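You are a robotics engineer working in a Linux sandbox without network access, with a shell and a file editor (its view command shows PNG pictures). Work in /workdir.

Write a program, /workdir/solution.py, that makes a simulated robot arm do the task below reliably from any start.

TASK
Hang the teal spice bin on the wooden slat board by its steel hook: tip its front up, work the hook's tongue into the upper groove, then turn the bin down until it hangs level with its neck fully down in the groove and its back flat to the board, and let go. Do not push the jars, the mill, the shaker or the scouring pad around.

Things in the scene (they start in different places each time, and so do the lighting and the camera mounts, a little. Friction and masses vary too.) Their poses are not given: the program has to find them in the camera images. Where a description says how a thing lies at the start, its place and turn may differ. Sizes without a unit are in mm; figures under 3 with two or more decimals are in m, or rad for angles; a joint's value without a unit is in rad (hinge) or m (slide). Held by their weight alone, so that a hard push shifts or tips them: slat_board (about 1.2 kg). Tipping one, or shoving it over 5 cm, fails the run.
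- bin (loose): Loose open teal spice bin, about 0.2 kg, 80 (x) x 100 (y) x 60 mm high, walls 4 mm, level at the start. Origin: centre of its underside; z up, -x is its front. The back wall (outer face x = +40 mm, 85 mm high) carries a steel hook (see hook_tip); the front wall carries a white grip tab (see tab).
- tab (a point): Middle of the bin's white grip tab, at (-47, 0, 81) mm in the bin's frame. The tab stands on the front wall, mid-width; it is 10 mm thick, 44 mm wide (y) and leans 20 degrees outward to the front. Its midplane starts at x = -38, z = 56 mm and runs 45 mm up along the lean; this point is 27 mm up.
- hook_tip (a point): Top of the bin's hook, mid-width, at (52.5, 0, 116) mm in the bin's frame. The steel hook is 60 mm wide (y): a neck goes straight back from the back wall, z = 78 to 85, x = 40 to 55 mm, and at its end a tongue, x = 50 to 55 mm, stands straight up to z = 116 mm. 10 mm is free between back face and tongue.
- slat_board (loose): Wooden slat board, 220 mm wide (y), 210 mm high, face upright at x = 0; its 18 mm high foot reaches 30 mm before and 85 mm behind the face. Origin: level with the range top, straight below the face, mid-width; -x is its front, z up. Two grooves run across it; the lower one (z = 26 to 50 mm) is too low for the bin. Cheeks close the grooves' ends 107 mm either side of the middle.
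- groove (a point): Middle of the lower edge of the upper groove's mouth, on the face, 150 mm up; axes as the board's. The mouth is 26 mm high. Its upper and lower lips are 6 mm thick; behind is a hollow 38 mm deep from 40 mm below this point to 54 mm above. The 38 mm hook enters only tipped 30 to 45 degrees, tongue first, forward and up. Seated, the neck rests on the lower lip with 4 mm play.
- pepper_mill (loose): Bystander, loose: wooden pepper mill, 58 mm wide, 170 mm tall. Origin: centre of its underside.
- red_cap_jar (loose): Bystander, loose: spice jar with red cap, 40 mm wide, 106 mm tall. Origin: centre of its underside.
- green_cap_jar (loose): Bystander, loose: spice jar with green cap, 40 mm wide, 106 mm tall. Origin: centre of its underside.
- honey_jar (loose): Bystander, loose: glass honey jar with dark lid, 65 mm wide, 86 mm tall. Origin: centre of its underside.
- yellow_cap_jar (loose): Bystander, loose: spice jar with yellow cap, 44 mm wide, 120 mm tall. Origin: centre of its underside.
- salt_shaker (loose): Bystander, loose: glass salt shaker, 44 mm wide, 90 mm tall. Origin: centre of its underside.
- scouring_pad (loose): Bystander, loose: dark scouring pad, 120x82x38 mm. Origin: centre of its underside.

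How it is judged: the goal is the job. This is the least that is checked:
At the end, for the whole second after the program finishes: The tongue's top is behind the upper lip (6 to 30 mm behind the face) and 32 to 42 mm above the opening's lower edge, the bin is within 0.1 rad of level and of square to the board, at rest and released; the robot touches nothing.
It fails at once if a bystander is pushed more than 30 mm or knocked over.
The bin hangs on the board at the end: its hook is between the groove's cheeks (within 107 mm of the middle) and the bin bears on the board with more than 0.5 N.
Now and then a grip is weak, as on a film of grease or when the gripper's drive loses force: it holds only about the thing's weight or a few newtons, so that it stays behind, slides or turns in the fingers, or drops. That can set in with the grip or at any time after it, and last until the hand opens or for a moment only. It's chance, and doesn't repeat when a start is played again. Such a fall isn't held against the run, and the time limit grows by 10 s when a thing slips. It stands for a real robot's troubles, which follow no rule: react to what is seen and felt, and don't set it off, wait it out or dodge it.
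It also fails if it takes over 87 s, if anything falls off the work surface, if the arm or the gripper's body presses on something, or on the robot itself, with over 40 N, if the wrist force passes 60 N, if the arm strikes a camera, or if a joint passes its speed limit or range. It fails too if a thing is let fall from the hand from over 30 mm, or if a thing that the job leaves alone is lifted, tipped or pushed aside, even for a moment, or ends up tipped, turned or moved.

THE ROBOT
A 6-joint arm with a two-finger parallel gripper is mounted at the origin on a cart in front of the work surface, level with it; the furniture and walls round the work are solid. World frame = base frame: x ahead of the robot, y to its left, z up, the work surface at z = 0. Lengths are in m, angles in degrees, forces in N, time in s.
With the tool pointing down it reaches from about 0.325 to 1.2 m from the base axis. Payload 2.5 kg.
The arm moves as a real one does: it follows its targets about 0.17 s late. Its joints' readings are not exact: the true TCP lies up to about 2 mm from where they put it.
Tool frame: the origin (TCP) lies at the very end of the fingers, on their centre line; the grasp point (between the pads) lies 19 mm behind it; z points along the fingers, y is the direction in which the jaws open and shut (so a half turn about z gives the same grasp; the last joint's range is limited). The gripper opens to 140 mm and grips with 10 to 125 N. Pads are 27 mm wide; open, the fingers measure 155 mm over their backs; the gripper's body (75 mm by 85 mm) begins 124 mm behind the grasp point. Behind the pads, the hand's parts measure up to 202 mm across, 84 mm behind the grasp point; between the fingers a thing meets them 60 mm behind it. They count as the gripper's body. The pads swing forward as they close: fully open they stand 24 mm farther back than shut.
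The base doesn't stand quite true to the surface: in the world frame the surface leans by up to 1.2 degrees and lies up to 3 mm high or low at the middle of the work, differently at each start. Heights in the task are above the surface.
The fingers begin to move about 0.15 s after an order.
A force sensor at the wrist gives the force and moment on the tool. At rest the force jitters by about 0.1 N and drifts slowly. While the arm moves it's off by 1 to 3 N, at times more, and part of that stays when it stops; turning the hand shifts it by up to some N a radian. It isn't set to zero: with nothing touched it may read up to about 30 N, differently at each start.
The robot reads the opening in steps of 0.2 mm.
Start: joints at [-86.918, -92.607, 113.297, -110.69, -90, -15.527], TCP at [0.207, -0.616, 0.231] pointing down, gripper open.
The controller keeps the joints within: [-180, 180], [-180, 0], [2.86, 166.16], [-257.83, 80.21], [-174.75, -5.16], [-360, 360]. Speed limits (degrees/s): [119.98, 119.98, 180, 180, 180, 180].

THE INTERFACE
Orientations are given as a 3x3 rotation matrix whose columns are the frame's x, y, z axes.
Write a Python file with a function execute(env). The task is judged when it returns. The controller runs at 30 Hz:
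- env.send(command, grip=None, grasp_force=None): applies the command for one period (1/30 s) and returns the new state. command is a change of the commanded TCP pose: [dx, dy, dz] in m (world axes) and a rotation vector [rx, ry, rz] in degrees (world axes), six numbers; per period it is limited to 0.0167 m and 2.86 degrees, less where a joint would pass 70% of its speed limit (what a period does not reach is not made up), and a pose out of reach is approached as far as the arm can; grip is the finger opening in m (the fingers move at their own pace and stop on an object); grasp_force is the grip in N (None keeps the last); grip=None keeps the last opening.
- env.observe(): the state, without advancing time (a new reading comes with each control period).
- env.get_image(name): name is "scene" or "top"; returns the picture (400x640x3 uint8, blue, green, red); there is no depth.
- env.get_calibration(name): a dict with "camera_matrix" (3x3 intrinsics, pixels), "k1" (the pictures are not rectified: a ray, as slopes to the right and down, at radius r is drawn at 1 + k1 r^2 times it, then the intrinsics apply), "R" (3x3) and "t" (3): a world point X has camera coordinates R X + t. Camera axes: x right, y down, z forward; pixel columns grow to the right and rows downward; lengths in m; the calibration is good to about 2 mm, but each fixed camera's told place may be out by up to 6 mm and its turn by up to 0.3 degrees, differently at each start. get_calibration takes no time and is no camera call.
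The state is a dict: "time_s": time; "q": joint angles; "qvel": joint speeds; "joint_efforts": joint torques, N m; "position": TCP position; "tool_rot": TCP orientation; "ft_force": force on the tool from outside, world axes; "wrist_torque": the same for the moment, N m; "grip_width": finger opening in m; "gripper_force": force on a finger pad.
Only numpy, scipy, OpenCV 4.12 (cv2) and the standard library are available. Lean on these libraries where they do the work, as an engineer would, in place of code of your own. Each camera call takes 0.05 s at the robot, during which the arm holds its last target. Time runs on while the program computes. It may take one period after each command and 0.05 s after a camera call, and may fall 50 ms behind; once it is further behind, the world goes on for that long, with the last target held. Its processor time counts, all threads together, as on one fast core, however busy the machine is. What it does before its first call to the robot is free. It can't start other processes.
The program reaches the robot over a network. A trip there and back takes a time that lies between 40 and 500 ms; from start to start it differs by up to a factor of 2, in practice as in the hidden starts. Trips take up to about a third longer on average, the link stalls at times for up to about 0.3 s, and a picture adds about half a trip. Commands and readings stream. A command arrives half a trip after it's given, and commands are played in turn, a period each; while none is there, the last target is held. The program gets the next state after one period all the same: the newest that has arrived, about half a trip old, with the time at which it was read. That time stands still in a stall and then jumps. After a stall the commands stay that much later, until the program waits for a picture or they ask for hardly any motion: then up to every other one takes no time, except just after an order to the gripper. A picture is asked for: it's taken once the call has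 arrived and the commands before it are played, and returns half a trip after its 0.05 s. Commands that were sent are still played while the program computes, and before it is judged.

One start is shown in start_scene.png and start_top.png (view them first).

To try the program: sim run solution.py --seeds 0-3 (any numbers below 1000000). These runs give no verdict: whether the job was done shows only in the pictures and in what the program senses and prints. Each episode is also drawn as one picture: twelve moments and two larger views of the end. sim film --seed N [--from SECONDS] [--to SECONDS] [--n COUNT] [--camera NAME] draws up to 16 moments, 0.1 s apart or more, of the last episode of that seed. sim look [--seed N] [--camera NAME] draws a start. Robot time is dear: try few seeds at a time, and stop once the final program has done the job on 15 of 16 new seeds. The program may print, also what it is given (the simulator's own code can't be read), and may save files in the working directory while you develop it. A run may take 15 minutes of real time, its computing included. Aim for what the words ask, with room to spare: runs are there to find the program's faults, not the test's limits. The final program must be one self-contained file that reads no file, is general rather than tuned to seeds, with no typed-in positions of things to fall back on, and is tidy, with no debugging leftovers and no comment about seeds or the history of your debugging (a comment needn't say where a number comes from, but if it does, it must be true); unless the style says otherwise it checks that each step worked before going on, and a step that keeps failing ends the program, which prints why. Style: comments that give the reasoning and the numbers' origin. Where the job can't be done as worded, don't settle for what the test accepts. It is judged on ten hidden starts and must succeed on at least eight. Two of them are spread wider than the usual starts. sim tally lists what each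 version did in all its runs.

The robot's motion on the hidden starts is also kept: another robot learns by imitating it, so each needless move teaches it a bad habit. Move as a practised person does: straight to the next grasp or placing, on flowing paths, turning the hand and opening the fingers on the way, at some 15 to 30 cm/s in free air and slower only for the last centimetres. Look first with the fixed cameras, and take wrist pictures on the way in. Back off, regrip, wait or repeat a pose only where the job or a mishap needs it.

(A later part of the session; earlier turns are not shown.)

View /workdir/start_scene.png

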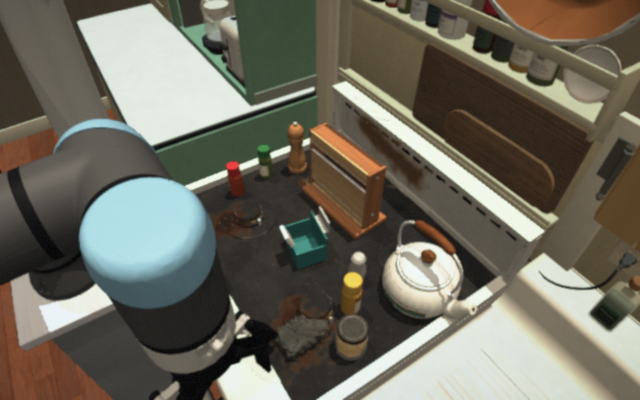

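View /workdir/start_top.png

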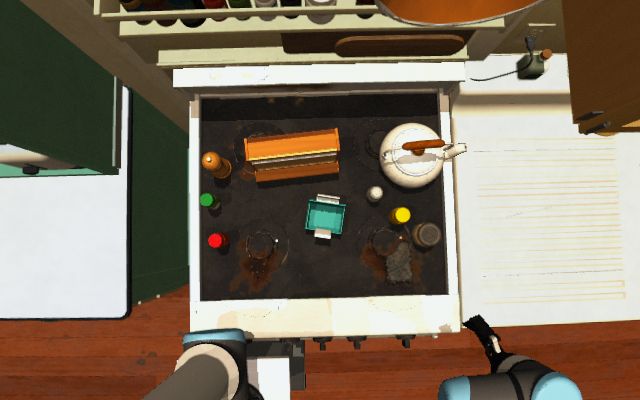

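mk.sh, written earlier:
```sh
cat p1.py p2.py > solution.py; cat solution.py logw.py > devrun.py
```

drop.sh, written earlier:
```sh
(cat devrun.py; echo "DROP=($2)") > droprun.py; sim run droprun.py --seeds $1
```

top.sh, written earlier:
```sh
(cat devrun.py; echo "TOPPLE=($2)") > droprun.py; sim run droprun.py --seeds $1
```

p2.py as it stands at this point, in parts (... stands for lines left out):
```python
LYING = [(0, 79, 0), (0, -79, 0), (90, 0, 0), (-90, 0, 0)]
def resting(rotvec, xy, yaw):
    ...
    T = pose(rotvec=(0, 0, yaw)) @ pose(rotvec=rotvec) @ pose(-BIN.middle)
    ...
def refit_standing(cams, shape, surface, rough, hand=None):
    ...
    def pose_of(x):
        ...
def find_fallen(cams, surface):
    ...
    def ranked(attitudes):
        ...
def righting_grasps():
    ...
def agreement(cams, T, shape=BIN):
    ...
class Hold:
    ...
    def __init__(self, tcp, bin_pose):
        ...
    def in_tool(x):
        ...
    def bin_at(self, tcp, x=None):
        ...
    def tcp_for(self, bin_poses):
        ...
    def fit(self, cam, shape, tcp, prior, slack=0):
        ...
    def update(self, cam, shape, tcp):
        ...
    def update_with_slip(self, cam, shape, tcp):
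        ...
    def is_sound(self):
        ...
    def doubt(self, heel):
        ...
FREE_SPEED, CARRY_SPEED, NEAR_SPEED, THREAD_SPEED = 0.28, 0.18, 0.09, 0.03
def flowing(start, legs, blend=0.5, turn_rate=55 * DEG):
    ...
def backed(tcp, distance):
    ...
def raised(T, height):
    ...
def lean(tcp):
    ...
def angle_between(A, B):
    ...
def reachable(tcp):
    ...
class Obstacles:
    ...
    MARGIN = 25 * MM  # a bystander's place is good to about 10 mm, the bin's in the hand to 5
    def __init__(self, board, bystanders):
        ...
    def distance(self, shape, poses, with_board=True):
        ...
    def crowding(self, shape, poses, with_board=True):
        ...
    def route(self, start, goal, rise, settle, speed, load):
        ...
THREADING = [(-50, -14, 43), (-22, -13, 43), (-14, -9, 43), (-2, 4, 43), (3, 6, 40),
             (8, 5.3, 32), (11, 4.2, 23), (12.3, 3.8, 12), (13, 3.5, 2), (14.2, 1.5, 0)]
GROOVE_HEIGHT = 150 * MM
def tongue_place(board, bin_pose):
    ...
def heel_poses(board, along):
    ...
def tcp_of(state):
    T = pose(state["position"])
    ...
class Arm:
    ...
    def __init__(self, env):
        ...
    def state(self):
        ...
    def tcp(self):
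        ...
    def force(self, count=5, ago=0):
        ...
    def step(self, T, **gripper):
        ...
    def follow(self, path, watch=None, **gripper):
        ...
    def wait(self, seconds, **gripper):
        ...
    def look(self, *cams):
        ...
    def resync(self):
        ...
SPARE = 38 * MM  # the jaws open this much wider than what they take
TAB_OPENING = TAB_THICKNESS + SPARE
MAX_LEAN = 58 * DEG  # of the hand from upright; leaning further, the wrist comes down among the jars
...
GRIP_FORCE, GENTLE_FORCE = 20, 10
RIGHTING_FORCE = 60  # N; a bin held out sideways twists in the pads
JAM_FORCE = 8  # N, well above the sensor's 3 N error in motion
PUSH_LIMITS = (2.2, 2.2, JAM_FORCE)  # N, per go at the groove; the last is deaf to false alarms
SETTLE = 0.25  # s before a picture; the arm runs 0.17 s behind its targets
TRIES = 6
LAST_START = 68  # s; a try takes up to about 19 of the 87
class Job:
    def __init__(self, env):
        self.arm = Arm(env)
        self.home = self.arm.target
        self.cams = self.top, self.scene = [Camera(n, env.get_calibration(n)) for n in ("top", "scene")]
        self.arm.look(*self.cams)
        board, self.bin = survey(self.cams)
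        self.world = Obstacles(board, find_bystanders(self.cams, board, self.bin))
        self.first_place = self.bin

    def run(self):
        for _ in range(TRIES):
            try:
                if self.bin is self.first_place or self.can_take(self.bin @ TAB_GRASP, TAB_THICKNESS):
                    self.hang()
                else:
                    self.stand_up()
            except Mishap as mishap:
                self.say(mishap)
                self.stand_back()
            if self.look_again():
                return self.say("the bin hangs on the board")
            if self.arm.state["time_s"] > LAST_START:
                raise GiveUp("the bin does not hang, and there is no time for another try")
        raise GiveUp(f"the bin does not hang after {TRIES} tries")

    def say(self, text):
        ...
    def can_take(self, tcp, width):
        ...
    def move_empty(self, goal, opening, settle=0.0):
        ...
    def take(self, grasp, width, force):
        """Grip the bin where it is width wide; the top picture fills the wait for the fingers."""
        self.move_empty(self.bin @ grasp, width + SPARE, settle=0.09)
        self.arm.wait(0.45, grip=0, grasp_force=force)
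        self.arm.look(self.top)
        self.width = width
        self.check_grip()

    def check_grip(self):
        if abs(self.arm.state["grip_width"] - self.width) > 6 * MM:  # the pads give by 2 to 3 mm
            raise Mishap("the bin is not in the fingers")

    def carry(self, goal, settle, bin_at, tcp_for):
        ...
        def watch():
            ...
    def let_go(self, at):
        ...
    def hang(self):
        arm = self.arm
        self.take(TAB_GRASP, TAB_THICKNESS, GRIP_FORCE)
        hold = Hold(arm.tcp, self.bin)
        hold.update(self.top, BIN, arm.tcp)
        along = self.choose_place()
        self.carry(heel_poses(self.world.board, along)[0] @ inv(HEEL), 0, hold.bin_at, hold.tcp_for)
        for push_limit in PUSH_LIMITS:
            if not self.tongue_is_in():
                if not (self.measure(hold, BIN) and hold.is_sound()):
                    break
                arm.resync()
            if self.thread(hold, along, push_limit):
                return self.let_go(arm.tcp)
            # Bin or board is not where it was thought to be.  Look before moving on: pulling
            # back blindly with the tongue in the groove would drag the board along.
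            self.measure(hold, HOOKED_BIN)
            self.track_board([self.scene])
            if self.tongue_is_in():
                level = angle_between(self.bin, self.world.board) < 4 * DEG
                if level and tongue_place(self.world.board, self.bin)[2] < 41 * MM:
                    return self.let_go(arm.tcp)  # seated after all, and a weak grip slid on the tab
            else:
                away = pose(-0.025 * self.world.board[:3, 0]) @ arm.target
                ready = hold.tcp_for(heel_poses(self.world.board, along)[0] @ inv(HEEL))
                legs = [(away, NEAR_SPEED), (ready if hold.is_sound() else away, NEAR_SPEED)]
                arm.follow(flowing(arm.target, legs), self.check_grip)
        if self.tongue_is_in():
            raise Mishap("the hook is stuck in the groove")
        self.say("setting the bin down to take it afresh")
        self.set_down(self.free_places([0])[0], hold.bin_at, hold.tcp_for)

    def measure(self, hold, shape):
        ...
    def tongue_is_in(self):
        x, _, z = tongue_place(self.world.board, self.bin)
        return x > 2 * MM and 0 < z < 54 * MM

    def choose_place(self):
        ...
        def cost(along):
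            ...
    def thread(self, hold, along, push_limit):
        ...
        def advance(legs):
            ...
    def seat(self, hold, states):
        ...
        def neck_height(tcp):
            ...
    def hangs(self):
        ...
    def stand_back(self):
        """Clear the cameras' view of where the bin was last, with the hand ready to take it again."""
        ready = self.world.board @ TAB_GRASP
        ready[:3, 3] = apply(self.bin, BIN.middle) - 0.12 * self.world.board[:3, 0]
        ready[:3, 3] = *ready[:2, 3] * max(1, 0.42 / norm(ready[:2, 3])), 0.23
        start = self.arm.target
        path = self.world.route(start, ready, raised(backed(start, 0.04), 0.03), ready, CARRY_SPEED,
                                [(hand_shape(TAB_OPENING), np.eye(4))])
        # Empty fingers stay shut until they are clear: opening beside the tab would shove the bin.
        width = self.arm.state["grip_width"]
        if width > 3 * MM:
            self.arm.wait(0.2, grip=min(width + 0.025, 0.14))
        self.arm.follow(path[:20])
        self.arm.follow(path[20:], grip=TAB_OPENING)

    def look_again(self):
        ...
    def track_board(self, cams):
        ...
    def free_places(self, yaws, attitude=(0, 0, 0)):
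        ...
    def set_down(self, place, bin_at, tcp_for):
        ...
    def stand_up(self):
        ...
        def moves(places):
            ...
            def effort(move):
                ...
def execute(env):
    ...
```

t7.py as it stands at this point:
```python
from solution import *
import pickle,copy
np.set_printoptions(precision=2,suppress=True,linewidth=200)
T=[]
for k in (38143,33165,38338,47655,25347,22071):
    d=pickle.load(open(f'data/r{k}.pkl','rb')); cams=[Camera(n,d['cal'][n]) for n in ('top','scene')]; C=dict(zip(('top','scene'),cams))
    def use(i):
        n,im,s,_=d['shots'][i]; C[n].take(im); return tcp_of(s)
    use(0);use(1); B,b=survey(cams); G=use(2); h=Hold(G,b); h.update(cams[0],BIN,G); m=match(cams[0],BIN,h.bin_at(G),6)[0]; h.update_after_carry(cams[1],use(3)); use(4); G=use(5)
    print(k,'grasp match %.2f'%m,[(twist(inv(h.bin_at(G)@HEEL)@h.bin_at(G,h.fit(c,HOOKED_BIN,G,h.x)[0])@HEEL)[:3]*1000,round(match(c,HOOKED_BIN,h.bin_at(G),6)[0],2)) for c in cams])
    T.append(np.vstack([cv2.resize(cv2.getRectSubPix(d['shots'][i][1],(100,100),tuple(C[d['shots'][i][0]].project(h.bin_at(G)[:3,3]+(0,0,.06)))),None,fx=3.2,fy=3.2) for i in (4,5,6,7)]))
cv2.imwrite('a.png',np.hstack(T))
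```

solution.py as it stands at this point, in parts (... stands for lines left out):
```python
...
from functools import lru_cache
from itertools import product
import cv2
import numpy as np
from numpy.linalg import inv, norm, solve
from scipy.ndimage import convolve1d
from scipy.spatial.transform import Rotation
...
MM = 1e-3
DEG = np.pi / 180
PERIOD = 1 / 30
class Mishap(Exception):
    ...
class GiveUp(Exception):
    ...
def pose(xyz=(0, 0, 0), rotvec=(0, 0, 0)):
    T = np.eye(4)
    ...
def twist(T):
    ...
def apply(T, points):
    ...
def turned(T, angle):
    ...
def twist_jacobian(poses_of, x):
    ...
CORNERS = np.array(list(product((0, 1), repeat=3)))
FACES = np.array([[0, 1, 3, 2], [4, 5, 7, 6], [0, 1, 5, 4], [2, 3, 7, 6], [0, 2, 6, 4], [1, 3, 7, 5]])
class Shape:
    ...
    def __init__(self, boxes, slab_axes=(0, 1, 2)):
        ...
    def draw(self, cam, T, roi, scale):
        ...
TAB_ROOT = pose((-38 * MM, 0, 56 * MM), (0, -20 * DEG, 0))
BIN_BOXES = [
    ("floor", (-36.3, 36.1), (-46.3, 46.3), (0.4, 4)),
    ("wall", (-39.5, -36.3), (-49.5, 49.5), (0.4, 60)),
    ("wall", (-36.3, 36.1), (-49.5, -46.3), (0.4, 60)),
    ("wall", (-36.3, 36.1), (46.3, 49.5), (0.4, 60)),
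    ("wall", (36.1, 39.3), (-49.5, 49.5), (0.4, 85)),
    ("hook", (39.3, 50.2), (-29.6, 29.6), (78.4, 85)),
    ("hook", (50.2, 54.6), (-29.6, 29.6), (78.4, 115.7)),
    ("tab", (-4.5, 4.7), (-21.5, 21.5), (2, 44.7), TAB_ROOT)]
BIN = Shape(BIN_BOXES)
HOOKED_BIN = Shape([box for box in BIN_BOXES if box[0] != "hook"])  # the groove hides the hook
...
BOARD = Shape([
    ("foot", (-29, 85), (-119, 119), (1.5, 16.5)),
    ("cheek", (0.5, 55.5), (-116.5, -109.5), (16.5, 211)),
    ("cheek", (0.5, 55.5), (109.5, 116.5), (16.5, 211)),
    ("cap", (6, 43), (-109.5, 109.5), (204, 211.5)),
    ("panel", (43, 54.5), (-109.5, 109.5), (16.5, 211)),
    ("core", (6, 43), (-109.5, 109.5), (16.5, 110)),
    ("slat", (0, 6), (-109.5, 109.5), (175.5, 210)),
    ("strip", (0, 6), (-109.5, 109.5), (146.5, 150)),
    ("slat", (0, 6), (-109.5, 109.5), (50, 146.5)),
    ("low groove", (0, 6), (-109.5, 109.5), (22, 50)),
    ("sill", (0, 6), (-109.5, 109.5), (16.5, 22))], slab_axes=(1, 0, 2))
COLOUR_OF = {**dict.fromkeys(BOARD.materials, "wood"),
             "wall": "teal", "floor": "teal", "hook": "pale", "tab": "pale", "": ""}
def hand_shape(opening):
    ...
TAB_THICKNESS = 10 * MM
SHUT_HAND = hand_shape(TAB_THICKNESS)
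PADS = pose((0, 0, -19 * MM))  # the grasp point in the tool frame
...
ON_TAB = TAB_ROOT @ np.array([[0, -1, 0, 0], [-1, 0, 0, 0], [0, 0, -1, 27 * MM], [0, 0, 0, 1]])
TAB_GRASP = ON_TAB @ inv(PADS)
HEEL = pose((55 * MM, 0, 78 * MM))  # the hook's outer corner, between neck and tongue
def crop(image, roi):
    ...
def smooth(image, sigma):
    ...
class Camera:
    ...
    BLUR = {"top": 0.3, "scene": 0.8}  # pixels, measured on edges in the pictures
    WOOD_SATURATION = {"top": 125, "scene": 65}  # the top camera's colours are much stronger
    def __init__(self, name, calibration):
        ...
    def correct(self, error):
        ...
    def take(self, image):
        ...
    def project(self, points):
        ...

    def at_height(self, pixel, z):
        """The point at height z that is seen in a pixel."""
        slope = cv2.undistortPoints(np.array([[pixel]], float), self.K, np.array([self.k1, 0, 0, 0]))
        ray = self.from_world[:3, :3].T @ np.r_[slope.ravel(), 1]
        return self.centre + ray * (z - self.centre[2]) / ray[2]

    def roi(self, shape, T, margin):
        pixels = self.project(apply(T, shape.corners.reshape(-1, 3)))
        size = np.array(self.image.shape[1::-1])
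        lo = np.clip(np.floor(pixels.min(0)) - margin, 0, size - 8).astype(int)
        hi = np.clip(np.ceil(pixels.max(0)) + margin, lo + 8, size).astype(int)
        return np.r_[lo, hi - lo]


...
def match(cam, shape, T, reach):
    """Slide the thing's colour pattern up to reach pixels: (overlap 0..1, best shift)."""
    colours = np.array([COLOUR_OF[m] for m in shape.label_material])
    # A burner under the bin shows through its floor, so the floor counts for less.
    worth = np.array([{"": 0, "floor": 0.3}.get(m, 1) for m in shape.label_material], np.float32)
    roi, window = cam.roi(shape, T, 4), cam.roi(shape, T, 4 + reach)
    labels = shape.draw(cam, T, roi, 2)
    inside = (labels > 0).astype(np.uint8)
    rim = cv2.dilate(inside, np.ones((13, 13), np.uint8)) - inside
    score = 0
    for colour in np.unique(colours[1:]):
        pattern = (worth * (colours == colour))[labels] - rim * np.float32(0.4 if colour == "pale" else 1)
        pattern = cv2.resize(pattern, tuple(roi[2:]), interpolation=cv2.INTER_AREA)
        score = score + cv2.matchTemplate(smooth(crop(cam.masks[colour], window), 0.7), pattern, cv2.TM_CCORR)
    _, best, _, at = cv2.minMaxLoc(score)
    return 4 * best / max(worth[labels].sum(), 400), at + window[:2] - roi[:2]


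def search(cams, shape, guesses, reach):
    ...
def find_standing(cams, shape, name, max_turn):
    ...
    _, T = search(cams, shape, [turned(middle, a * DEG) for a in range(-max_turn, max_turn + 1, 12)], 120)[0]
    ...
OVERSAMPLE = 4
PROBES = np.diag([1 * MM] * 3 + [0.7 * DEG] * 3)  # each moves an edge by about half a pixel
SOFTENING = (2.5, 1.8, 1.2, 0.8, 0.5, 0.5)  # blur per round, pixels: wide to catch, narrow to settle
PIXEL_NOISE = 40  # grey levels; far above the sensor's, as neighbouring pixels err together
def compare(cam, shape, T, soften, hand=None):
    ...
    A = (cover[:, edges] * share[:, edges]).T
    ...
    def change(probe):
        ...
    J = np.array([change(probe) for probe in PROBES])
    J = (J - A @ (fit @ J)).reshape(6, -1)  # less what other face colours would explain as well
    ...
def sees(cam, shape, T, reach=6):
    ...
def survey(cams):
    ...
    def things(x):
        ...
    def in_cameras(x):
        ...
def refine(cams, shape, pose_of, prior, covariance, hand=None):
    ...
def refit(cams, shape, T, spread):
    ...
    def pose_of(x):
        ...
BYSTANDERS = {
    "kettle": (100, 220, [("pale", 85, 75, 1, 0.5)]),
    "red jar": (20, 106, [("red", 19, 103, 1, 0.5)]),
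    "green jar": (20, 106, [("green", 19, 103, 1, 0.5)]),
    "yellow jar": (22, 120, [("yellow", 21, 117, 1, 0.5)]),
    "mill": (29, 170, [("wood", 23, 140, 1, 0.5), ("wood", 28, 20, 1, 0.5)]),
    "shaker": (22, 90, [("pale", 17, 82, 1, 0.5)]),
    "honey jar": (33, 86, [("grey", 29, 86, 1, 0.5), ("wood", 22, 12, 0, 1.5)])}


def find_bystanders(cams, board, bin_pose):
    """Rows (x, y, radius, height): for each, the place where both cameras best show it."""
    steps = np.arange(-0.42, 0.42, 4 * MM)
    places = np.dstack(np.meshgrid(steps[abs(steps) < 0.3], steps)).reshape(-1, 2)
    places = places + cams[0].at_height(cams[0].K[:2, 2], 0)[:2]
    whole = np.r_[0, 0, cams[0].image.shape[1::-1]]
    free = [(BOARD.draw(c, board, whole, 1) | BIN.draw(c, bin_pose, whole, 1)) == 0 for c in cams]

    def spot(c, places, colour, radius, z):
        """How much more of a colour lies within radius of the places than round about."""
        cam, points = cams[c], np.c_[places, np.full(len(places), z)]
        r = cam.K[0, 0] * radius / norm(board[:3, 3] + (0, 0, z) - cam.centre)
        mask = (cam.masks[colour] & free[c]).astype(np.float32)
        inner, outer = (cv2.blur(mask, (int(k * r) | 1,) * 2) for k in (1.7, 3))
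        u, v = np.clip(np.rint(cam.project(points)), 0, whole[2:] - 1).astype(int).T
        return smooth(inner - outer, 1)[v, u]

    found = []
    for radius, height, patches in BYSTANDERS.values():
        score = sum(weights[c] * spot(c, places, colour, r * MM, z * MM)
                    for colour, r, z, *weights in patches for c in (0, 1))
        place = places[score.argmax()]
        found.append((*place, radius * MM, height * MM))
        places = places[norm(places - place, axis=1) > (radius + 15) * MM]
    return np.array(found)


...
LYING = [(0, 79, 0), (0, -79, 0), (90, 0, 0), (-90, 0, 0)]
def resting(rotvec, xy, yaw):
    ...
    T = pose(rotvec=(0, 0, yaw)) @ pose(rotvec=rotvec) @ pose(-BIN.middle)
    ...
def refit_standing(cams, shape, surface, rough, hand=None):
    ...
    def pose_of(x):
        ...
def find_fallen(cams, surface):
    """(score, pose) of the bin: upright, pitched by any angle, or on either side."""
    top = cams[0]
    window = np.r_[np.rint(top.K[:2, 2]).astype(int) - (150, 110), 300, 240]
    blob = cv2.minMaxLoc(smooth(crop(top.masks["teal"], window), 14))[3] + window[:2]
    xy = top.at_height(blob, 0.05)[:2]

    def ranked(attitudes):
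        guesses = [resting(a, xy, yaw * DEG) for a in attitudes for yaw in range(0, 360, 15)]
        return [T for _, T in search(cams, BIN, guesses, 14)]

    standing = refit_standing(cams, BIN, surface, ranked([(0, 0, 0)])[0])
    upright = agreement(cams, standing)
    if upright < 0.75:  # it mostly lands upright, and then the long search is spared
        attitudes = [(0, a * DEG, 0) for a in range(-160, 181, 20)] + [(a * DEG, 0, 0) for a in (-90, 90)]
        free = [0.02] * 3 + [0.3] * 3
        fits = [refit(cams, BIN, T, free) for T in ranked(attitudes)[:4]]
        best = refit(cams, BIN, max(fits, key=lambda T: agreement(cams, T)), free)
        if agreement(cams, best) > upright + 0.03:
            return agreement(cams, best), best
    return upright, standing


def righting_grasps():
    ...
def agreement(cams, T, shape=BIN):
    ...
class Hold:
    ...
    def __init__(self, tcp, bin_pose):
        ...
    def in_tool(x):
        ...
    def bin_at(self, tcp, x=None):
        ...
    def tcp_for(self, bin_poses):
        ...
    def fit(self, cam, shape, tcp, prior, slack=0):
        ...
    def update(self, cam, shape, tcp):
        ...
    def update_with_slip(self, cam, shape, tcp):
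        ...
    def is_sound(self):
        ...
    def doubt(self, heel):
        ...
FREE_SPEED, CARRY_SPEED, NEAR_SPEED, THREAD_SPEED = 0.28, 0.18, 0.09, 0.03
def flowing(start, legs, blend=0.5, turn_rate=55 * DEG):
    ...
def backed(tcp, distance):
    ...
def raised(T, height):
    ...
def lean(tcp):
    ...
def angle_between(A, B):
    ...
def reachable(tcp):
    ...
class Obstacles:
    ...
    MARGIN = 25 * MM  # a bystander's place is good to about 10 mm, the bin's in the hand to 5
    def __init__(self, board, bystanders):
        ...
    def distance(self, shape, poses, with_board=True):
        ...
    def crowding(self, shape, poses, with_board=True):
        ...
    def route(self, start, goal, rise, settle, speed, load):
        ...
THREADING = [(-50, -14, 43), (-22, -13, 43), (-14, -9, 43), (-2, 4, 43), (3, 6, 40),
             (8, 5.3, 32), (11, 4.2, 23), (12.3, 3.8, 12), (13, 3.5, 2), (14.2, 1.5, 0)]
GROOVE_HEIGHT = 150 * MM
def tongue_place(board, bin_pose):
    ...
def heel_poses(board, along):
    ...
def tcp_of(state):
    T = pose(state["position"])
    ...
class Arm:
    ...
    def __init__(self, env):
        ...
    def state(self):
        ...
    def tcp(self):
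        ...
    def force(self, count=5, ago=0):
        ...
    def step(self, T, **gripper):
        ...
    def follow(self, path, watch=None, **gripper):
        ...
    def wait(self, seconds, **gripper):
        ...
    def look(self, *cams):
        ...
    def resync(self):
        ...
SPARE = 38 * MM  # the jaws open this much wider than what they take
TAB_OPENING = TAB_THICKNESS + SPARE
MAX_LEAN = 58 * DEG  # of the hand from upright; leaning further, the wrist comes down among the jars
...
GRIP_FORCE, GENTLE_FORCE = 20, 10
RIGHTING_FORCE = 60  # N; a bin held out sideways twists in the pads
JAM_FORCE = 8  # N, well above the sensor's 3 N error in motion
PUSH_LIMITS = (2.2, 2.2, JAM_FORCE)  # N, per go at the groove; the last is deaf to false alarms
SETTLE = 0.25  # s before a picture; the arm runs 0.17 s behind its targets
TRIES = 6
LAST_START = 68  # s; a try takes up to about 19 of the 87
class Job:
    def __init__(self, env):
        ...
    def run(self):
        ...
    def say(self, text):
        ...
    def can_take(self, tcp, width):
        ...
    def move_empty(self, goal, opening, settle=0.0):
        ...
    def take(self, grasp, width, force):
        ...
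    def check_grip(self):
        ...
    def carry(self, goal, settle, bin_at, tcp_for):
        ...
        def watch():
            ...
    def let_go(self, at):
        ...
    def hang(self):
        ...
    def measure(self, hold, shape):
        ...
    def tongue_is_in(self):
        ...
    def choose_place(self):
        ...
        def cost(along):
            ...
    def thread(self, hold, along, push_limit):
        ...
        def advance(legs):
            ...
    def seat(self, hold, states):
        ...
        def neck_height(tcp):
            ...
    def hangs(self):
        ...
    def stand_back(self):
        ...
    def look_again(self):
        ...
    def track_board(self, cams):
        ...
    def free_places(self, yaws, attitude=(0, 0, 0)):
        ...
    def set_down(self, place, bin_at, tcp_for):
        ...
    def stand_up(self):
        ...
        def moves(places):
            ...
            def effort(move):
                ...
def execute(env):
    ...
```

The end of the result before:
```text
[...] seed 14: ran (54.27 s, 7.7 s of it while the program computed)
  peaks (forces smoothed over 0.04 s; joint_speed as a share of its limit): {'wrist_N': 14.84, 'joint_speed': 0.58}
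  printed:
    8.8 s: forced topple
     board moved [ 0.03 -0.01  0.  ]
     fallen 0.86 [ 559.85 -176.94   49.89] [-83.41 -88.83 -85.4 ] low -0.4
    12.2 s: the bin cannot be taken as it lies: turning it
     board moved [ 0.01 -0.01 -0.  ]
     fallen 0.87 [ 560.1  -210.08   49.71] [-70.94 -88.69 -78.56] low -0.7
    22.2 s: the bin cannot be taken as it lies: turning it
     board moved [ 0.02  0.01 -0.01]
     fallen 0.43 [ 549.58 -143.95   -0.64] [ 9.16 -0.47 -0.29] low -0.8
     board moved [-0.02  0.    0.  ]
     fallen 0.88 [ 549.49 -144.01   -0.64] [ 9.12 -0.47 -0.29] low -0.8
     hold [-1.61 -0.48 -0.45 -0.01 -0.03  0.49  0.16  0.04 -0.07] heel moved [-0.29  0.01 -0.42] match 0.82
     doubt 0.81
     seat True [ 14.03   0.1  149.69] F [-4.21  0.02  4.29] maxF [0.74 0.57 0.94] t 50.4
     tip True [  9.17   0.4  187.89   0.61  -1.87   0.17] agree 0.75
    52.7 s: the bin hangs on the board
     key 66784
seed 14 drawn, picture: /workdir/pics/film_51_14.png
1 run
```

```bash
cd /workdir; python3 - <<'E'
s=open('p2.py').read()
s=s.replace("                    self.stand_up()\n","                    self.stand_up()\n                    self.stand_back()\n")
s=s.replace('''                self.say(mishap)
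''','''                self.say(mishap)
                width = self.arm.state["grip_width"]
                if width > 3 * MM:  # something is still pinched
                    self.arm.wait(0.2, grip=min(width + 0.025, 0.14))
''')
s=s.replace('''        width = self.arm.state["grip_width"]
        if width > 3 * MM:
            self.arm.wait(0.2, grip=min(width + 0.025, 0.14))
        self.arm.follow(path[:20])''','''        self.arm.follow(path[:20])''')
s=s.replace('''        self.width = width
        self.check_grip()
''','''        self.width = width
        if self.arm.state["grip_width"] > width + 6 * MM:
            raise Mishap("the fingers have not shut on the bin as meant")
        self.check_grip()
''')
s=s.replace('''abs(self.arm.state["grip_width"] - self.width) > 6 * MM:  # the pads give by 2 to 3 mm''','''self.arm.state["grip_width"] < self.width - 6 * MM:  # the pads give by up to 4 mm''')
s=s.replace('''        along = self.choose_place()
        self.carry(heel_poses(self.world.board, along)[0] @ inv(HEEL), 0, hold.bin_at, hold.tcp_for)
''','''        if self.tongue_is_in():  # left half hung by a slip: go on from there
            along = tongue_place(self.world.board, self.bin)[1]
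        else:
            along = self.choose_place()
            self.carry(heel_poses(self.world.board, along)[0] @ inv(HEEL), 0, hold.bin_at, hold.tcp_for)
''')
s=s.replace('''        x, _, z = tongue_place(self.world.board, self.bin)
        return x > 2 * MM and 0 < z < 54 * MM''','''        x, y, z = tongue_place(self.world.board, self.bin)
        return 2 * MM < x < 44 * MM and abs(y) < 107 * MM and 0 < z < 54 * MM''')
s=s.replace("        self.first_place = self.bin\n","        self.first_place = self.bin\n        self.width = TAB_THICKNESS  # of what the fingers hold\n")
open('p2.py','w').write(s)
E
sh mk.sh; sh drop.sh 11 4,18,15; sh top.sh 13 0,62,0,-.2; sh drop.sh 15 4,44,15
```

```text
seed 11: ran (43.69 s, 5.61 s of it while the program computed)
  peaks (forces smoothed over 0.04 s; joint_speed as a share of its limit): {'wrist_N': 9.17, 'joint_speed': 0.5}
  printed:
     hold [-7.36  0.84  4.83 -2.94  0.2   5.82 -0.06  0.06  0.1 ] heel moved [-5.68  2.1  -0.  ] match 0.85
     doubt 1.26
    10.1 s: the bin is not in the fingers
     board moved [ 0.09  0.01 -0.01]
     fallen 0.76 [ 557.66 -139.34   39.12] [ 10.53   0.01 -79.86] low -0.5
    12.8 s: the bin cannot be taken as it lies: turning it
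     tip False [-95.74  31.06 201.68   4.48  -3.46   2.39] agree 0.25
     board moved [ 0.01 -0.02  0.01]
     tip False [-97.28  29.99 200.74   4.51  -4.57   1.61] agree 0.24
     fallen 0.82 [541.09 -84.05  -1.1 ] [49.84 -0.38  0.19] low -1.2
     hold [-8.07 -0.51  2.35  5.46  0.71  2.81 -0.15  0.18  0.16] heel moved [-8.26 -1.74  0.13] match 0.87
     doubt 2.19
     hold [-7.67 -1.33  3.32  4.84  0.7   3.89 -0.12  0.13  0.26] heel moved [ 0.66 -0.37 -0.05] match 0.84
     seat True [ 14.05   0.08 149.8 ] F [-1.32  0.35  2.54] maxF [1.2  0.73 0.64] t 40.1
     tip True [  9.81   0.23 187.71   0.24  -1.53  -0.03] agree 0.76
    42.2 s: the bin hangs on the board
     key 63709
seed 11 drawn, picture: /workdir/pics/film_52_11.png
1 run
seed 13: ran (43.38 s, 4.2 s of it while the program computed)
  peaks (forces smoothed over 0.04 s; joint_speed as a share of its limit): {'wrist_N': 10.02, 'joint_speed': 0.58}
  printed:
    9.4 s: forced topple
     board moved [-0.11 -0.01  0.  ]
     fallen 0.91 [ 430.79 -158.19   40.03] [-5.19  0.83 78.53] low 0.9
    13.0 s: the bin cannot be taken as it lies: turning it
     tip False [-71.36 -72.1  186.    -0.93  -5.57  -2.73] agree 0.51
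     board moved [ 0.04 -0.01  0.01]
     tip False [-71.55 -71.55 186.59  -1.17  -5.89  -2.4 ] agree 0.52
     fallen 0.87 [ 540.34 -235.34    0.05] [-6.44  0.37  0.48] low -0.2
     hold [ 0.63  0.09  0.24  0.04  0.13 -0.8  -0.03 -0.1   0.13] heel moved [0.78 0.13 1.11] match 0.86
     doubt 0.80
     seat True [ 14.07  -0.07 150.12] F [-3.78 -0.25  2.89] maxF [1.06 0.66 0.63] t 39.0
     tip True [  9.93   0.21 187.47  -0.26  -1.33   0.01] agree 0.77
    41.8 s: the bin hangs on the board
     key 37575
seed 13 drawn, picture: /workdir/pics/film_53_13.png
1 run
seed 15: ran (34.58 s, 4.36 s of it while the program computed)
  peaks (forces smoothed over 0.04 s; joint_speed as a share of its limit): {'wrist_N': 10.78, 'joint_speed': 0.36}
  printed:
     hold [-1.07 -0.09 -0.24  0.48 -0.26  1.2  -0.05 -0.31  0.13] heel moved [-1.08 -0.27 -1.3 ] match 0.86
     doubt 1.32
    11.2 s: the bin is not in the fingers
     tip False [-76.06  21.4  193.69   0.66  -3.79   2.14] agree 0.32
     board moved [ 0.02 -0.03  0.02]
     tip False [-75.99  22.09 188.7    0.64  -3.16   2.41] agree 0.33
     fallen 0.48 [234.72 -29.33  67.84] [ 96.99  -8.58 -94.51] low 0.4
     tip False [-69.    19.98 187.07   2.47  -4.15   4.49] agree 0.40
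     board moved [-0.01 -0.01  0.  ]
     tip False [-68.76  20.01 186.52   2.59  -4.19   4.74] agree 0.40
     fallen 0.83 [ 521.05 -164.26   -0.11] [ 6.22  1.01 -0.09] low -0.6
     hold [-0.86  0.11  0.09  0.23 -0.09  0.81  0.03  0.13  0.07] heel moved [-0.76 -0.05 -0.6 ] match 0.86
     doubt 1.15
     seat True [ 14.26  -0.04 149.73] F [-0.52  0.1   2.76] maxF [0.98 0.94 0.84] t 30.8
     tip True [  9.6    0.19 187.34   0.14  -0.99   0.15] agree 0.73
    33.0 s: the bin hangs on the board
     key 45502
seed 15 drawn, picture: /workdir/pics/film_54_15.png
1 run
```

```bash
cd /workdir; python3 - <<'E'
s=open('p1.py').read()
a=s.index("    steps = np.arange(-0.42"); b=s.index("    whole = np.r_[0, 0")
s=s[:a]+"    places = places_in_view(cams[0])\n"+s[b:]
s=s.replace("def find_bystanders(",'''def places_in_view(top):
    """A 4 mm grid of (x, y) about the size of the range top, on which the top camera is aimed."""
    steps = np.arange(-0.42, 0.42, 4 * MM)
    grid = np.dstack(np.meshgrid(steps[abs(steps) < 0.3], steps)).reshape(-1, 2)
    return grid + top.at_height(top.K[:2, 2], 0)[:2]


def find_bystanders(''')
s=s.replace("        cam, points = cams[c], np.c_[places, np.full(len(places), z)]\n","        cam = cams[c]\n")
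s=s.replace('''        u, v = np.clip(np.rint(cam.project(points)), 0, whole[2:] - 1).astype(int).T
        return smooth(inner - outer, 1)[v, u]
''','''        return cam.sample(smooth(inner - outer, 1), places, z)
''')
s=s.replace("    def roi(self,",'''    def sample(self, picture, places, z):
        """The picture's values where the places (x, y) appear at height z."""
        pixels = np.rint(self.project(np.c_[places, np.full(len(places), z)]))
        u, v = np.clip(pixels, 0, np.array(picture.shape[::-1]) - 1).astype(int).T
        return picture[v, u]

    def roi(self,''')
s=s.replace('''        pattern = (worth * (colours == colour))[labels] - rim * np.float32(0.4 if colour == "pale" else 1)
''','''        # The same colour just outside the outline counts against; pale less, as it is common.
        pattern = (worth * (colours == colour))[labels] - rim * np.float32(0.4 if colour == "pale" else 1)
''')
open('p1.py','w').write(s)
s=open('p2.py').read()
a=s.index("    top = cams[0]\n    window"); b=s.index("\n    def ranked")
s=s[:a]+'''    places = places_in_view(cams[0])
    # The arm's caps can look teal too, but only the bin is in the same low place for both cameras.
    teal = [cam.sample(smooth(cam.masks["teal"], 12), places, 45 * MM) for cam in cams]
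    xy = places[np.prod(teal, axis=0).argmax()]
'''+s[b:]
open('p2.py','w').write(s)
E
sh mk.sh; cat > t10.py <<'E'
from solution import *
import pickle
np.set_printoptions(precision=1,suppress=True,linewidth=200)
for k in (45502,37575,63709,66784,81914,85370,35509,94483):
    d=pickle.load(open(f'data/r{k}.pkl','rb')); cams=[Camera(n,d['cal'][n]) for n in ('top','scene')]; S=d['shots']
    for c,s in zip(cams,S): c.take(s[1])
    B,b=survey(cams)
    for i in range(2,len(S)-1):
        if S[i][0]=='top' and S[i][3]==S[i+1][3]:
            for c,s in zip(cams,S[i:]): c.take(s[1])
            j=Job.__new__(Job); j.cams=cams; j.world=Obstacles(B,[])
            if j.hangs(): print(k,i,'hangs'); continue
            sc,T=find_fallen(cams,B); print(k,i,'%.2f'%sc,T[:3,3]*1e3,T[2,:3],[sees(c,BIN,T) for c in cams])
E
OPENBLAS_NUM_THREADS=1 python3 t10.py; python3 -m pyflakes solution.py 2>&1 | head; wc -l solution.py; sed -n '/the arm$/,$p' p2.py
```

```text
45502 4 0.76 [ 520.8 -164.2   -0.1] [0. 0. 1.] [np.True_, np.True_]
45502 6 0.83 [ 521.  -164.2   -0.1] [0. 0. 1.] [np.True_, np.True_]
45502 10 hangs
37575 3 0.91 [ 430.8 -158.2   39.9] [-1.   0.   0.2] [np.True_, np.True_]
37575 6 0.87 [ 540.3 -235.3    0.1] [-0.  0.  1.] [np.True_, np.True_]
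37575 10 hangs
63709 4 0.76 [ 557.7 -139.3   38.9] [1.  0.  0.2] [np.True_, np.True_]
63709 7 0.82 [541.1 -84.   -1.1] [-0. -0.  1.] [np.True_, np.True_]
63709 12 hangs
66784 3 0.86 [ 559.9 -177.    49.9] [ 0. -1. -0.] [np.True_, np.True_]
66784 6 0.87 [ 560.  -210.2   50.1] [ 0. -1.  0.] [np.True_, np.True_]
66784 9 0.43 [ 549.5 -143.9   -0.6] [ 0. -0.  1.] [np.True_, np.False_]
66784 11 0.88 [ 549.5 -144.    -0.6] [ 0. -0.  1.] [np.True_, np.True_]
66784 15 hangs
81914 4 0.69 [526.6 -87.8  39.7] [ 1.  -0.   0.2] [np.True_, np.True_]
81914 7 0.70 [ 497.  -137.2   -1.6] [ 0. -0.  1.] [np.True_, np.True_]
81914 12 hangs
81914 14 hangs
85370 4 0.82 [ 559.4 -131.1    1.8] [-0.  0.  1.] [np.True_, np.True_]
85370 8 hangs
35509 4 0.85 [ 520.9 -263.7    2.7] [-0. -0.  1.] [np.True_, np.True_]
35509 8 hangs
94483 3 0.87 [ 478.4 -290.6   -0.3] [-0.  0.  1.] [np.True_, np.True_]
94483 7 hangs
1084 solution.py
# ------------------------------------------------------------------ the arm

def tcp_of(state):
    T = pose(state["position"])
    T[:3, :3] = state["tool_rot"]
    return T


class Arm:
    """Streams poses to the robot and keeps the readings."""

    def __init__(self, env):
        self.env = env
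        self.states = [env.observe()]
        self.target = self.tcp

    @property
    def state(self):
        return self.states[-1]

    @property
    def tcp(self):
        return tcp_of(self.state)

    def force(self, count=5, ago=0):
        """Median of count force readings, the last of them ago periods back."""
        return np.median([s["ft_force"] for s in self.states[-count - ago:][:count]], axis=0)

    def step(self, T, **gripper):
        turn = Rotation.from_matrix(T[:3, :3] @ self.target[:3, :3].T).as_rotvec(degrees=True)
        self.states.append(self.env.send(np.r_[T[:3, 3] - self.target[:3, 3], turn], **gripper))
        self.target = T

    def follow(self, path, watch=None, **gripper):
        """Run along a path; watch is called every period and may raise a Mishap."""
        for T in path:
            self.step(T, **gripper)
            gripper = {}
            if watch:
                watch()

    def wait(self, seconds, **gripper):
        self.follow([self.target] * round(seconds / PERIOD), **gripper)

    def look(self, *cams):
        """Take pictures.  A picture waits for all commands, so the reading after it is current."""
        for cam in cams:
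            cam.take(self.env.get_image(cam.name))
        self.states.append(self.env.observe())

    def resync(self):
        """Commands are increments, so any that the controller cut short stay as an offset.
        It shows once the arm rests in free air."""
        off = norm(self.tcp[:3, 3] - self.target[:3, 3]) > 1.5 * MM or angle_between(self.tcp, self.target) > DEG
        if off and abs(self.state["qvel"]).max() < 0.5:
            self.target = self.tcp


# ------------------------------------------------------------------ the job

SPARE = 38 * MM  # the jaws open this much wider than what they take
TAB_OPENING = TAB_THICKNESS + SPARE
MAX_LEAN = 58 * DEG  # of the hand from upright; leaning further, the wrist comes down among the jars
# N: ample for the bin's 2 N, yet if it catches the pads slide well before the wrist's 60 N limit.
GRIP_FORCE, GENTLE_FORCE = 20, 10
RIGHTING_FORCE = 60  # N; a bin held out sideways twists in the pads
JAM_FORCE = 8  # N, well above the sensor's 3 N error in motion
PUSH_LIMITS = (2.2, 2.2, JAM_FORCE)  # N, per go at the groove; the last is deaf to false alarms
SETTLE = 0.25  # s before a picture; the arm runs 0.17 s behind its targets
TRIES = 6
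LAST_START = 68  # s; a try takes up to about 19 of the 87


class Job:
    def __init__(self, env):
        self.arm = Arm(env)
        self.home = self.arm.target
        self.cams = self.top, self.scene = [Camera(n, env.get_calibration(n)) for n in ("top", "scene")]
        self.arm.look(*self.cams)
        board, self.bin = survey(self.cams)
        self.world = Obstacles(board, find_bystanders(self.cams, board, self.bin))
        self.first_place = self.bin
        self.width = TAB_THICKNESS  # of what the fingers hold

    def run(self):
        for _ in range(TRIES):
            try:
                if self.bin is self.first_place or self.can_take(self.bin @ TAB_GRASP, TAB_THICKNESS):
                    self.hang()
                else:
                    self.stand_up()
                    self.stand_back()
            except Mishap as mishap:
                self.say(mishap)
                width = self.arm.state["grip_width"]
                if width > 3 * MM:  # something is still pinched
                    self.arm.wait(0.2, grip=min(width + 0.025, 0.14))
                self.stand_back()
            if self.look_again():
                return self.say("the bin hangs on the board")
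            if self.arm.state["time_s"] > LAST_START:
                raise GiveUp("the bin does not hang, and there is no time for another try")
        raise GiveUp(f"the bin does not hang after {TRIES} tries")

    def say(self, text):
        print(f"{self.arm.state['time_s']:.1f} s: {text}")

    # ---- taking, carrying and letting go

    def can_take(self, tcp, width):
        if lean(tcp) > MAX_LEAN or not reachable(tcp) or not reachable(backed(tcp, 0.06)):
            return False
        # Behind the board are the range's back and the wall shelves: the wrist stays out of there.
        if apply(inv(self.world.board) @ tcp, (0, 0, -0.42))[0] > 0.08:
            return False
        hand = hand_shape(width + SPARE)
        return (apply(inv(self.world.board) @ tcp, hand.points)[:, 2].min() > 8 * MM
                and self.world.distance(hand, [tcp, backed(tcp, 0.06)]).min() > 8 * MM)

    def move_empty(self, goal, opening, settle=0.0):
        start = self.arm.target
        path = self.world.route(start, goal, start, backed(goal, settle), FREE_SPEED,
                                [(hand_shape(opening), np.eye(4))])
        self.arm.follow(path, grip=opening)

    def take(self, grasp, width, force):
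        """Grip the bin where it is width wide; the top picture fills the wait for the fingers."""
        self.move_empty(self.bin @ grasp, width + SPARE, settle=0.09)
        self.arm.wait(0.45, grip=0, grasp_force=force)
        self.arm.look(self.top)
        self.width = width
        if self.arm.state["grip_width"] > width + 6 * MM:
            raise Mishap("the fingers have not shut on the bin as meant")
        self.check_grip()

    def check_grip(self):
        if self.arm.state["grip_width"] < self.width - 6 * MM:  # the pads give by up to 4 mm
            raise Mishap("the bin is not in the fingers")

    def carry(self, goal, settle, bin_at, tcp_for):
        """Lift the bin and bring it to goal, coming down the last settle metres."""
        def watch():
            self.check_grip()
            self.bin = bin_at(self.arm.tcp)

        start = bin_at(self.arm.target) @ HEEL
        load = [(BIN, inv(HEEL)), (hand_shape(self.width), inv(start) @ self.arm.target)]
        on_surface = apply(start @ inv(HEEL), BIN.points)[:, 2].min() < 0.03
        path = self.world.route(start, goal @ HEEL, raised(start, 0.045 * on_surface),
                                raised(goal @ HEEL, settle), CARRY_SPEED, load)
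        self.arm.follow(tcp_for(path @ inv(HEEL)), watch)

    def let_go(self, at):
        """Ease to the pose at, so that nothing springs; open, and draw the fingers straight out."""
        self.arm.follow(flowing(self.arm.target, [(at, NEAR_SPEED)], blend=0.07))
        self.arm.wait(0.13, grip=self.width + SPARE)
        self.arm.follow(flowing(at, [(backed(at, 0.08), CARRY_SPEED)]))

    # ---- hanging

    def hang(self):
        arm = self.arm
        self.take(TAB_GRASP, TAB_THICKNESS, GRIP_FORCE)
        hold = Hold(arm.tcp, self.bin)
        hold.update(self.top, BIN, arm.tcp)
        if self.tongue_is_in():  # left half hung by a slip: go on from there
            along = tongue_place(self.world.board, self.bin)[1]
        else:
            along = self.choose_place()
            self.carry(heel_poses(self.world.board, along)[0] @ inv(HEEL), 0, hold.bin_at, hold.tcp_for)
        for push_limit in PUSH_LIMITS:
            if not self.tongue_is_in():
                if not (self.measure(hold, BIN) and hold.is_sound()):
                    break
                arm.resync()
            if self.thread(hold, along, push_limit):
                return self.let_go(arm.tcp)
            # Bin or board is not where it was thought to be.  Look before moving on: pulling
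            # back blindly with the tongue in the groove would drag the board along.
            self.measure(hold, HOOKED_BIN)
            self.track_board([self.scene])
            if self.tongue_is_in():
                level = angle_between(self.bin, self.world.board) < 4 * DEG
                if level and tongue_place(self.world.board, self.bin)[2] < 41 * MM:
                    return self.let_go(arm.tcp)  # seated after all, and a weak grip slid on the tab
            else:
                away = pose(-0.025 * self.world.board[:3, 0]) @ arm.target
                ready = hold.tcp_for(heel_poses(self.world.board, along)[0] @ inv(HEEL))
                legs = [(away, NEAR_SPEED), (ready if hold.is_sound() else away, NEAR_SPEED)]
                arm.follow(flowing(arm.target, legs), self.check_grip)
        if self.tongue_is_in():
            raise Mishap("the hook is stuck in the groove")
        self.say("setting the bin down to take it afresh")
        self.set_down(self.free_places([0])[0], hold.bin_at, hold.tcp_for)

    def measure(self, hold, shape):
        """Look at the bin in the hand; returns whether it was clearly seen."""
        self.arm.wait(SETTLE)
        self.arm.look(self.scene)  # the wrist hides a tipped bin from the top camera
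        self.check_grip()
        if hold.update_with_slip(self.scene, shape, self.arm.tcp):
            self.say("the bin has slipped in the fingers")
        self.bin = hold.bin_at(self.arm.tcp)
        return agreement([self.scene], self.bin, shape) > 0.45

    def tongue_is_in(self):
        x, y, z = tongue_place(self.world.board, self.bin)
        return 2 * MM < x < 44 * MM and abs(y) < 107 * MM and 0 < z < 54 * MM

    def choose_place(self):
        """The place as near the groove's middle as the bystanders allow.

        Up to 72 mm off the middle the hook still clears the cheeks by 5 mm.
        """
        def cost(along):
            bins = heel_poses(self.world.board, along) @ inv(HEEL)
            hands = np.r_[bins @ TAB_GRASP, [backed(bins[-1] @ TAB_GRASP, 0.04)]]
            return (5 * abs(along) + self.world.crowding(BIN, bins, with_board=False)
                    + self.world.crowding(hand_shape(TAB_OPENING), hands, with_board=False))

        return min(np.linspace(-0.072, 0.072, 13), key=cost)

    def thread(self, hold, along, push_limit):
        """Work the hook in from wherever it is, and seat it; returns whether that went as planned."""
        arm, free, first = self.arm, self.arm.force(1), len(self.arm.states)
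        heels = heel_poses(self.world.board, along)
        speeds = [NEAR_SPEED] * 2 + [THREAD_SPEED] * (len(heels) - 3) + [THREAD_SPEED / 2]
        offsets = np.array([twist(inv(T) @ self.bin @ HEEL) for T in heels])
        nearest = norm(offsets * ([1] * 3 + [0.06] * 3), axis=1).argmin()  # a degree counts as 1 mm
        legs = list(zip(heels, speeds))[max(nearest, 1):]

        def advance(legs):
            path = flowing(hold.bin_at(arm.target) @ HEEL, legs, blend=0.35, turn_rate=28 * DEG)
            for T in hold.tcp_for(path @ inv(HEEL)):
                arm.step(T)
                self.check_grip()
                self.bin = hold.bin_at(arm.tcp)
                # The board gives way at 3 to 4 N, about the sensor's error, so a push on it
                # is known by its sudden onset.  Near level the bin's back may touch the face.
                push = (arm.force(14, ago=12) - arm.force(9)) @ self.world.board[:3, 0]
                tipped = angle_between(self.bin, self.world.board) > 10 * DEG
                if (tipped and push > push_limit) or norm(arm.force() - free) > JAM_FORCE:
                    self.say("the hook has met the board")
                    arm.follow(flowing(arm.target, [(tcp_of(arm.states[-8]), NEAR_SPEED)], blend=0.2))
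                    return False
            return True

        # Level, the groove leaves 2 mm either way.  After a carry with much yaw, the pictures
        # so far cannot tell a sideways grip offset from a lengthwise one well enough for that.
        if hold.doubt(heels[-1]) > 1.5 * MM and len(legs) > 2:
            if not advance(legs[:-2]):
                return False
            self.measure(hold, HOOKED_BIN)
            legs = legs[-2:]
        return advance(legs) and self.seat(hold, arm.states[first:])

    def seat(self, hold, states):
        """Lower the level bin until the lip takes its weight; False if it has not 5 mm too low."""
        def neck_height(tcp):
            return (inv(self.world.board) @ hold.bin_at(tcp) @ HEEL)[2, 3] - GROOVE_HEIGHT

        arm = self.arm
        clear = [s for s in states if neck_height(tcp_of(s)) > 3 * MM] or states
        hanging_free = np.median([s["ft_force"][2] for s in clear[-30:]])
        for _ in range(round(5 / PERIOD)):
            borne = arm.force(3)[2] - hanging_free > 2  # the bin weighs 2 N
            if borne and angle_between(arm.tcp, arm.target) < 0.5 * DEG:
                return True
            if neck_height(arm.tcp) < -5 * MM:
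                break
            # Readings come late, so the target never leads them by more than the grip can give.
            lead = neck_height(arm.tcp) - neck_height(arm.target)
            descent = 0 if borne else np.clip(1.5 * MM - lead, 0, 6 * MM * PERIOD)
            arm.step(raised(arm.target, -descent))
            self.check_grip()
        self.say("the neck does not come to rest on the lip")
        return False

    def hangs(self):
        """Whether the pictures show the bin level, with its tongue up behind the upper lip."""
        board = self.world.board
        seated = heel_poses(board, 0)[-1] @ inv(HEEL)
        score, seen = search(self.cams, HOOKED_BIN, [seated], 35)[0]
        if score < 0.4:
            return False
        seen = refit(self.cams, HOOKED_BIN, seen, [5 * MM] * 3 + [3 * DEG] * 3)
        x, y, z = tongue_place(board, seen)
        # Seated, the tip is 8.5 to 12.5 mm behind the face and 38 mm up; 5 mm is added for the fit.
        return (3.5 * MM < x < 17.5 * MM and abs(y) < 82 * MM and 33 * MM < z < 43 * MM
                and angle_between(seen, board) < 0.1 and agreement(self.cams, seen, HOOKED_BIN) > 0.4)

    # ---- after a mishap

    def stand_back(self):
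        """Clear the cameras' view of where the bin was last, with the hand ready to take it again."""
        ready = self.world.board @ TAB_GRASP
        ready[:3, 3] = apply(self.bin, BIN.middle) - 0.12 * self.world.board[:3, 0]
        ready[:3, 3] = *ready[:2, 3] * max(1, 0.42 / norm(ready[:2, 3])), 0.23
        start = self.arm.target
        path = self.world.route(start, ready, raised(backed(start, 0.04), 0.03), ready, CARRY_SPEED,
                                [(hand_shape(TAB_OPENING), np.eye(4))])
        # Empty fingers stay shut until they are clear: opening beside the tab would shove the bin.
        self.arm.follow(path[:20])
        self.arm.follow(path[20:], grip=TAB_OPENING)

    def look_again(self):
        """Whether the bin hangs; if not, find it, from the start pose if the arm hides it."""
        for last_chance in (False, True):
            self.arm.look(*self.cams)
            self.arm.resync()
            if self.hangs():
                return True
            self.track_board(self.cams)
            if self.hangs():
                return True
            score, self.bin = find_fallen(self.cams, self.world.board)
            if score > 0.45 and all(sees(cam, BIN, self.bin) for cam in self.cams):
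                return False
            if last_chance:
                raise GiveUp("the bin is not to be seen")
            self.move_empty(self.home, TAB_OPENING)

    def track_board(self, cams):
        """Follow the board along the surface, in case the bin has shoved it."""
        board = self.world.board
        _, rough = search(cams, BOARD, [turned(board, a * DEG) for a in range(-12, 13, 3)], 20)[0]
        self.world.board = refit_standing(cams, BOARD, board, rough, self.arm.tcp)

    def free_places(self, yaws, attitude=(0, 0, 0)):
        """Poses on the surface where the bin has room, the nearest first."""
        board = self.world.board
        spots = list(product((-0.115, -0.16), (-0.07, 0, 0.07)))
        spots.append(apply(inv(board) @ self.first_place, BIN.middle)[:2])
        places = np.array([board @ resting(np.array(attitude) * DEG, xy, yaw * DEG) for xy in spots for yaw in yaws])
        room = self.world.distance(BIN, places)
        places = places[room >= min(self.world.MARGIN, room.max())]
        return sorted(places, key=lambda T: norm(apply(T, BIN.middle) - apply(self.bin, BIN.middle)))

    def set_down(self, place, bin_at, tcp_for):
        """Down to within the 5 mm to which the grasp is known.  The last 4 cm go with a gentle
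        grip, which slides if the surface comes early."""
        self.carry(raised(place, 0.04), 0.01, bin_at, tcp_for)
        down = tcp_for(raised(place, 5 * MM))
        self.arm.follow(flowing(self.arm.target, [(down, NEAR_SPEED / 2)]), grasp_force=GENTLE_FORCE)
        self.bin = place
        self.let_go(down)

    def stand_up(self):
        """Turn a toppled bin upright.  If no one grasp does that, as when it is upside down or
        hemmed in, first lay it where one will."""
        self.say("the bin cannot be taken as it lies: turning it")
        grasps = list(righting_grasps())
        in_reach = [(min(grasp, grasp @ pose(rotvec=(0, 0, np.pi)),
                         key=lambda g: angle_between(self.bin @ g, self.arm.target)), width)
                    for grasp, width in grasps if self.can_take(self.bin @ grasp, width)]
        upright = [T for T in self.free_places(range(-90, 91, 30)) if self.can_take(T @ TAB_GRASP, TAB_THICKNESS)]

        def moves(places):
            """The (grasp, width, place) that can be done, those that lean and turn the hand least first."""
            def effort(move):
                grasp, width, place = move
                before, after = self.bin @ grasp, place @ grasp
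                return (max(lean(before), lean(after)) + 0.4 * angle_between(before, after)
                        + 0.3 * angle_between(place, self.world.board) + 2 * width)

            likely = [(g, w, T) for (g, w), T in product(in_reach, places) if lean(T @ g) < MAX_LEAN]
            return ((g, w, T) for g, w, T in sorted(likely, key=effort) if self.can_take(T @ g, w))

        move = next(moves(upright), None)
        if move is None:
            finishing = [(g, w) for g, w in grasps if any(self.can_take(T @ g, w) for T in upright)]
            lying = [T for attitude in LYING for T in self.free_places(range(0, 360, 45), attitude)]
            move = next((m for m in moves(lying) if any(self.can_take(m[2] @ g, w) for g, w in finishing)), None)
        if move is None:
            raise GiveUp("there is no grasp by which to stand the bin up")
        grasp, width, place = move
        self.take(grasp, width, RIGHTING_FORCE)
        self.set_down(place, lambda tcp: tcp @ inv(grasp), lambda T: T @ grasp)


def execute(env):
    try:
        Job(env).run()
    except GiveUp as reason:
        print(f"giving up: {reason}")
```

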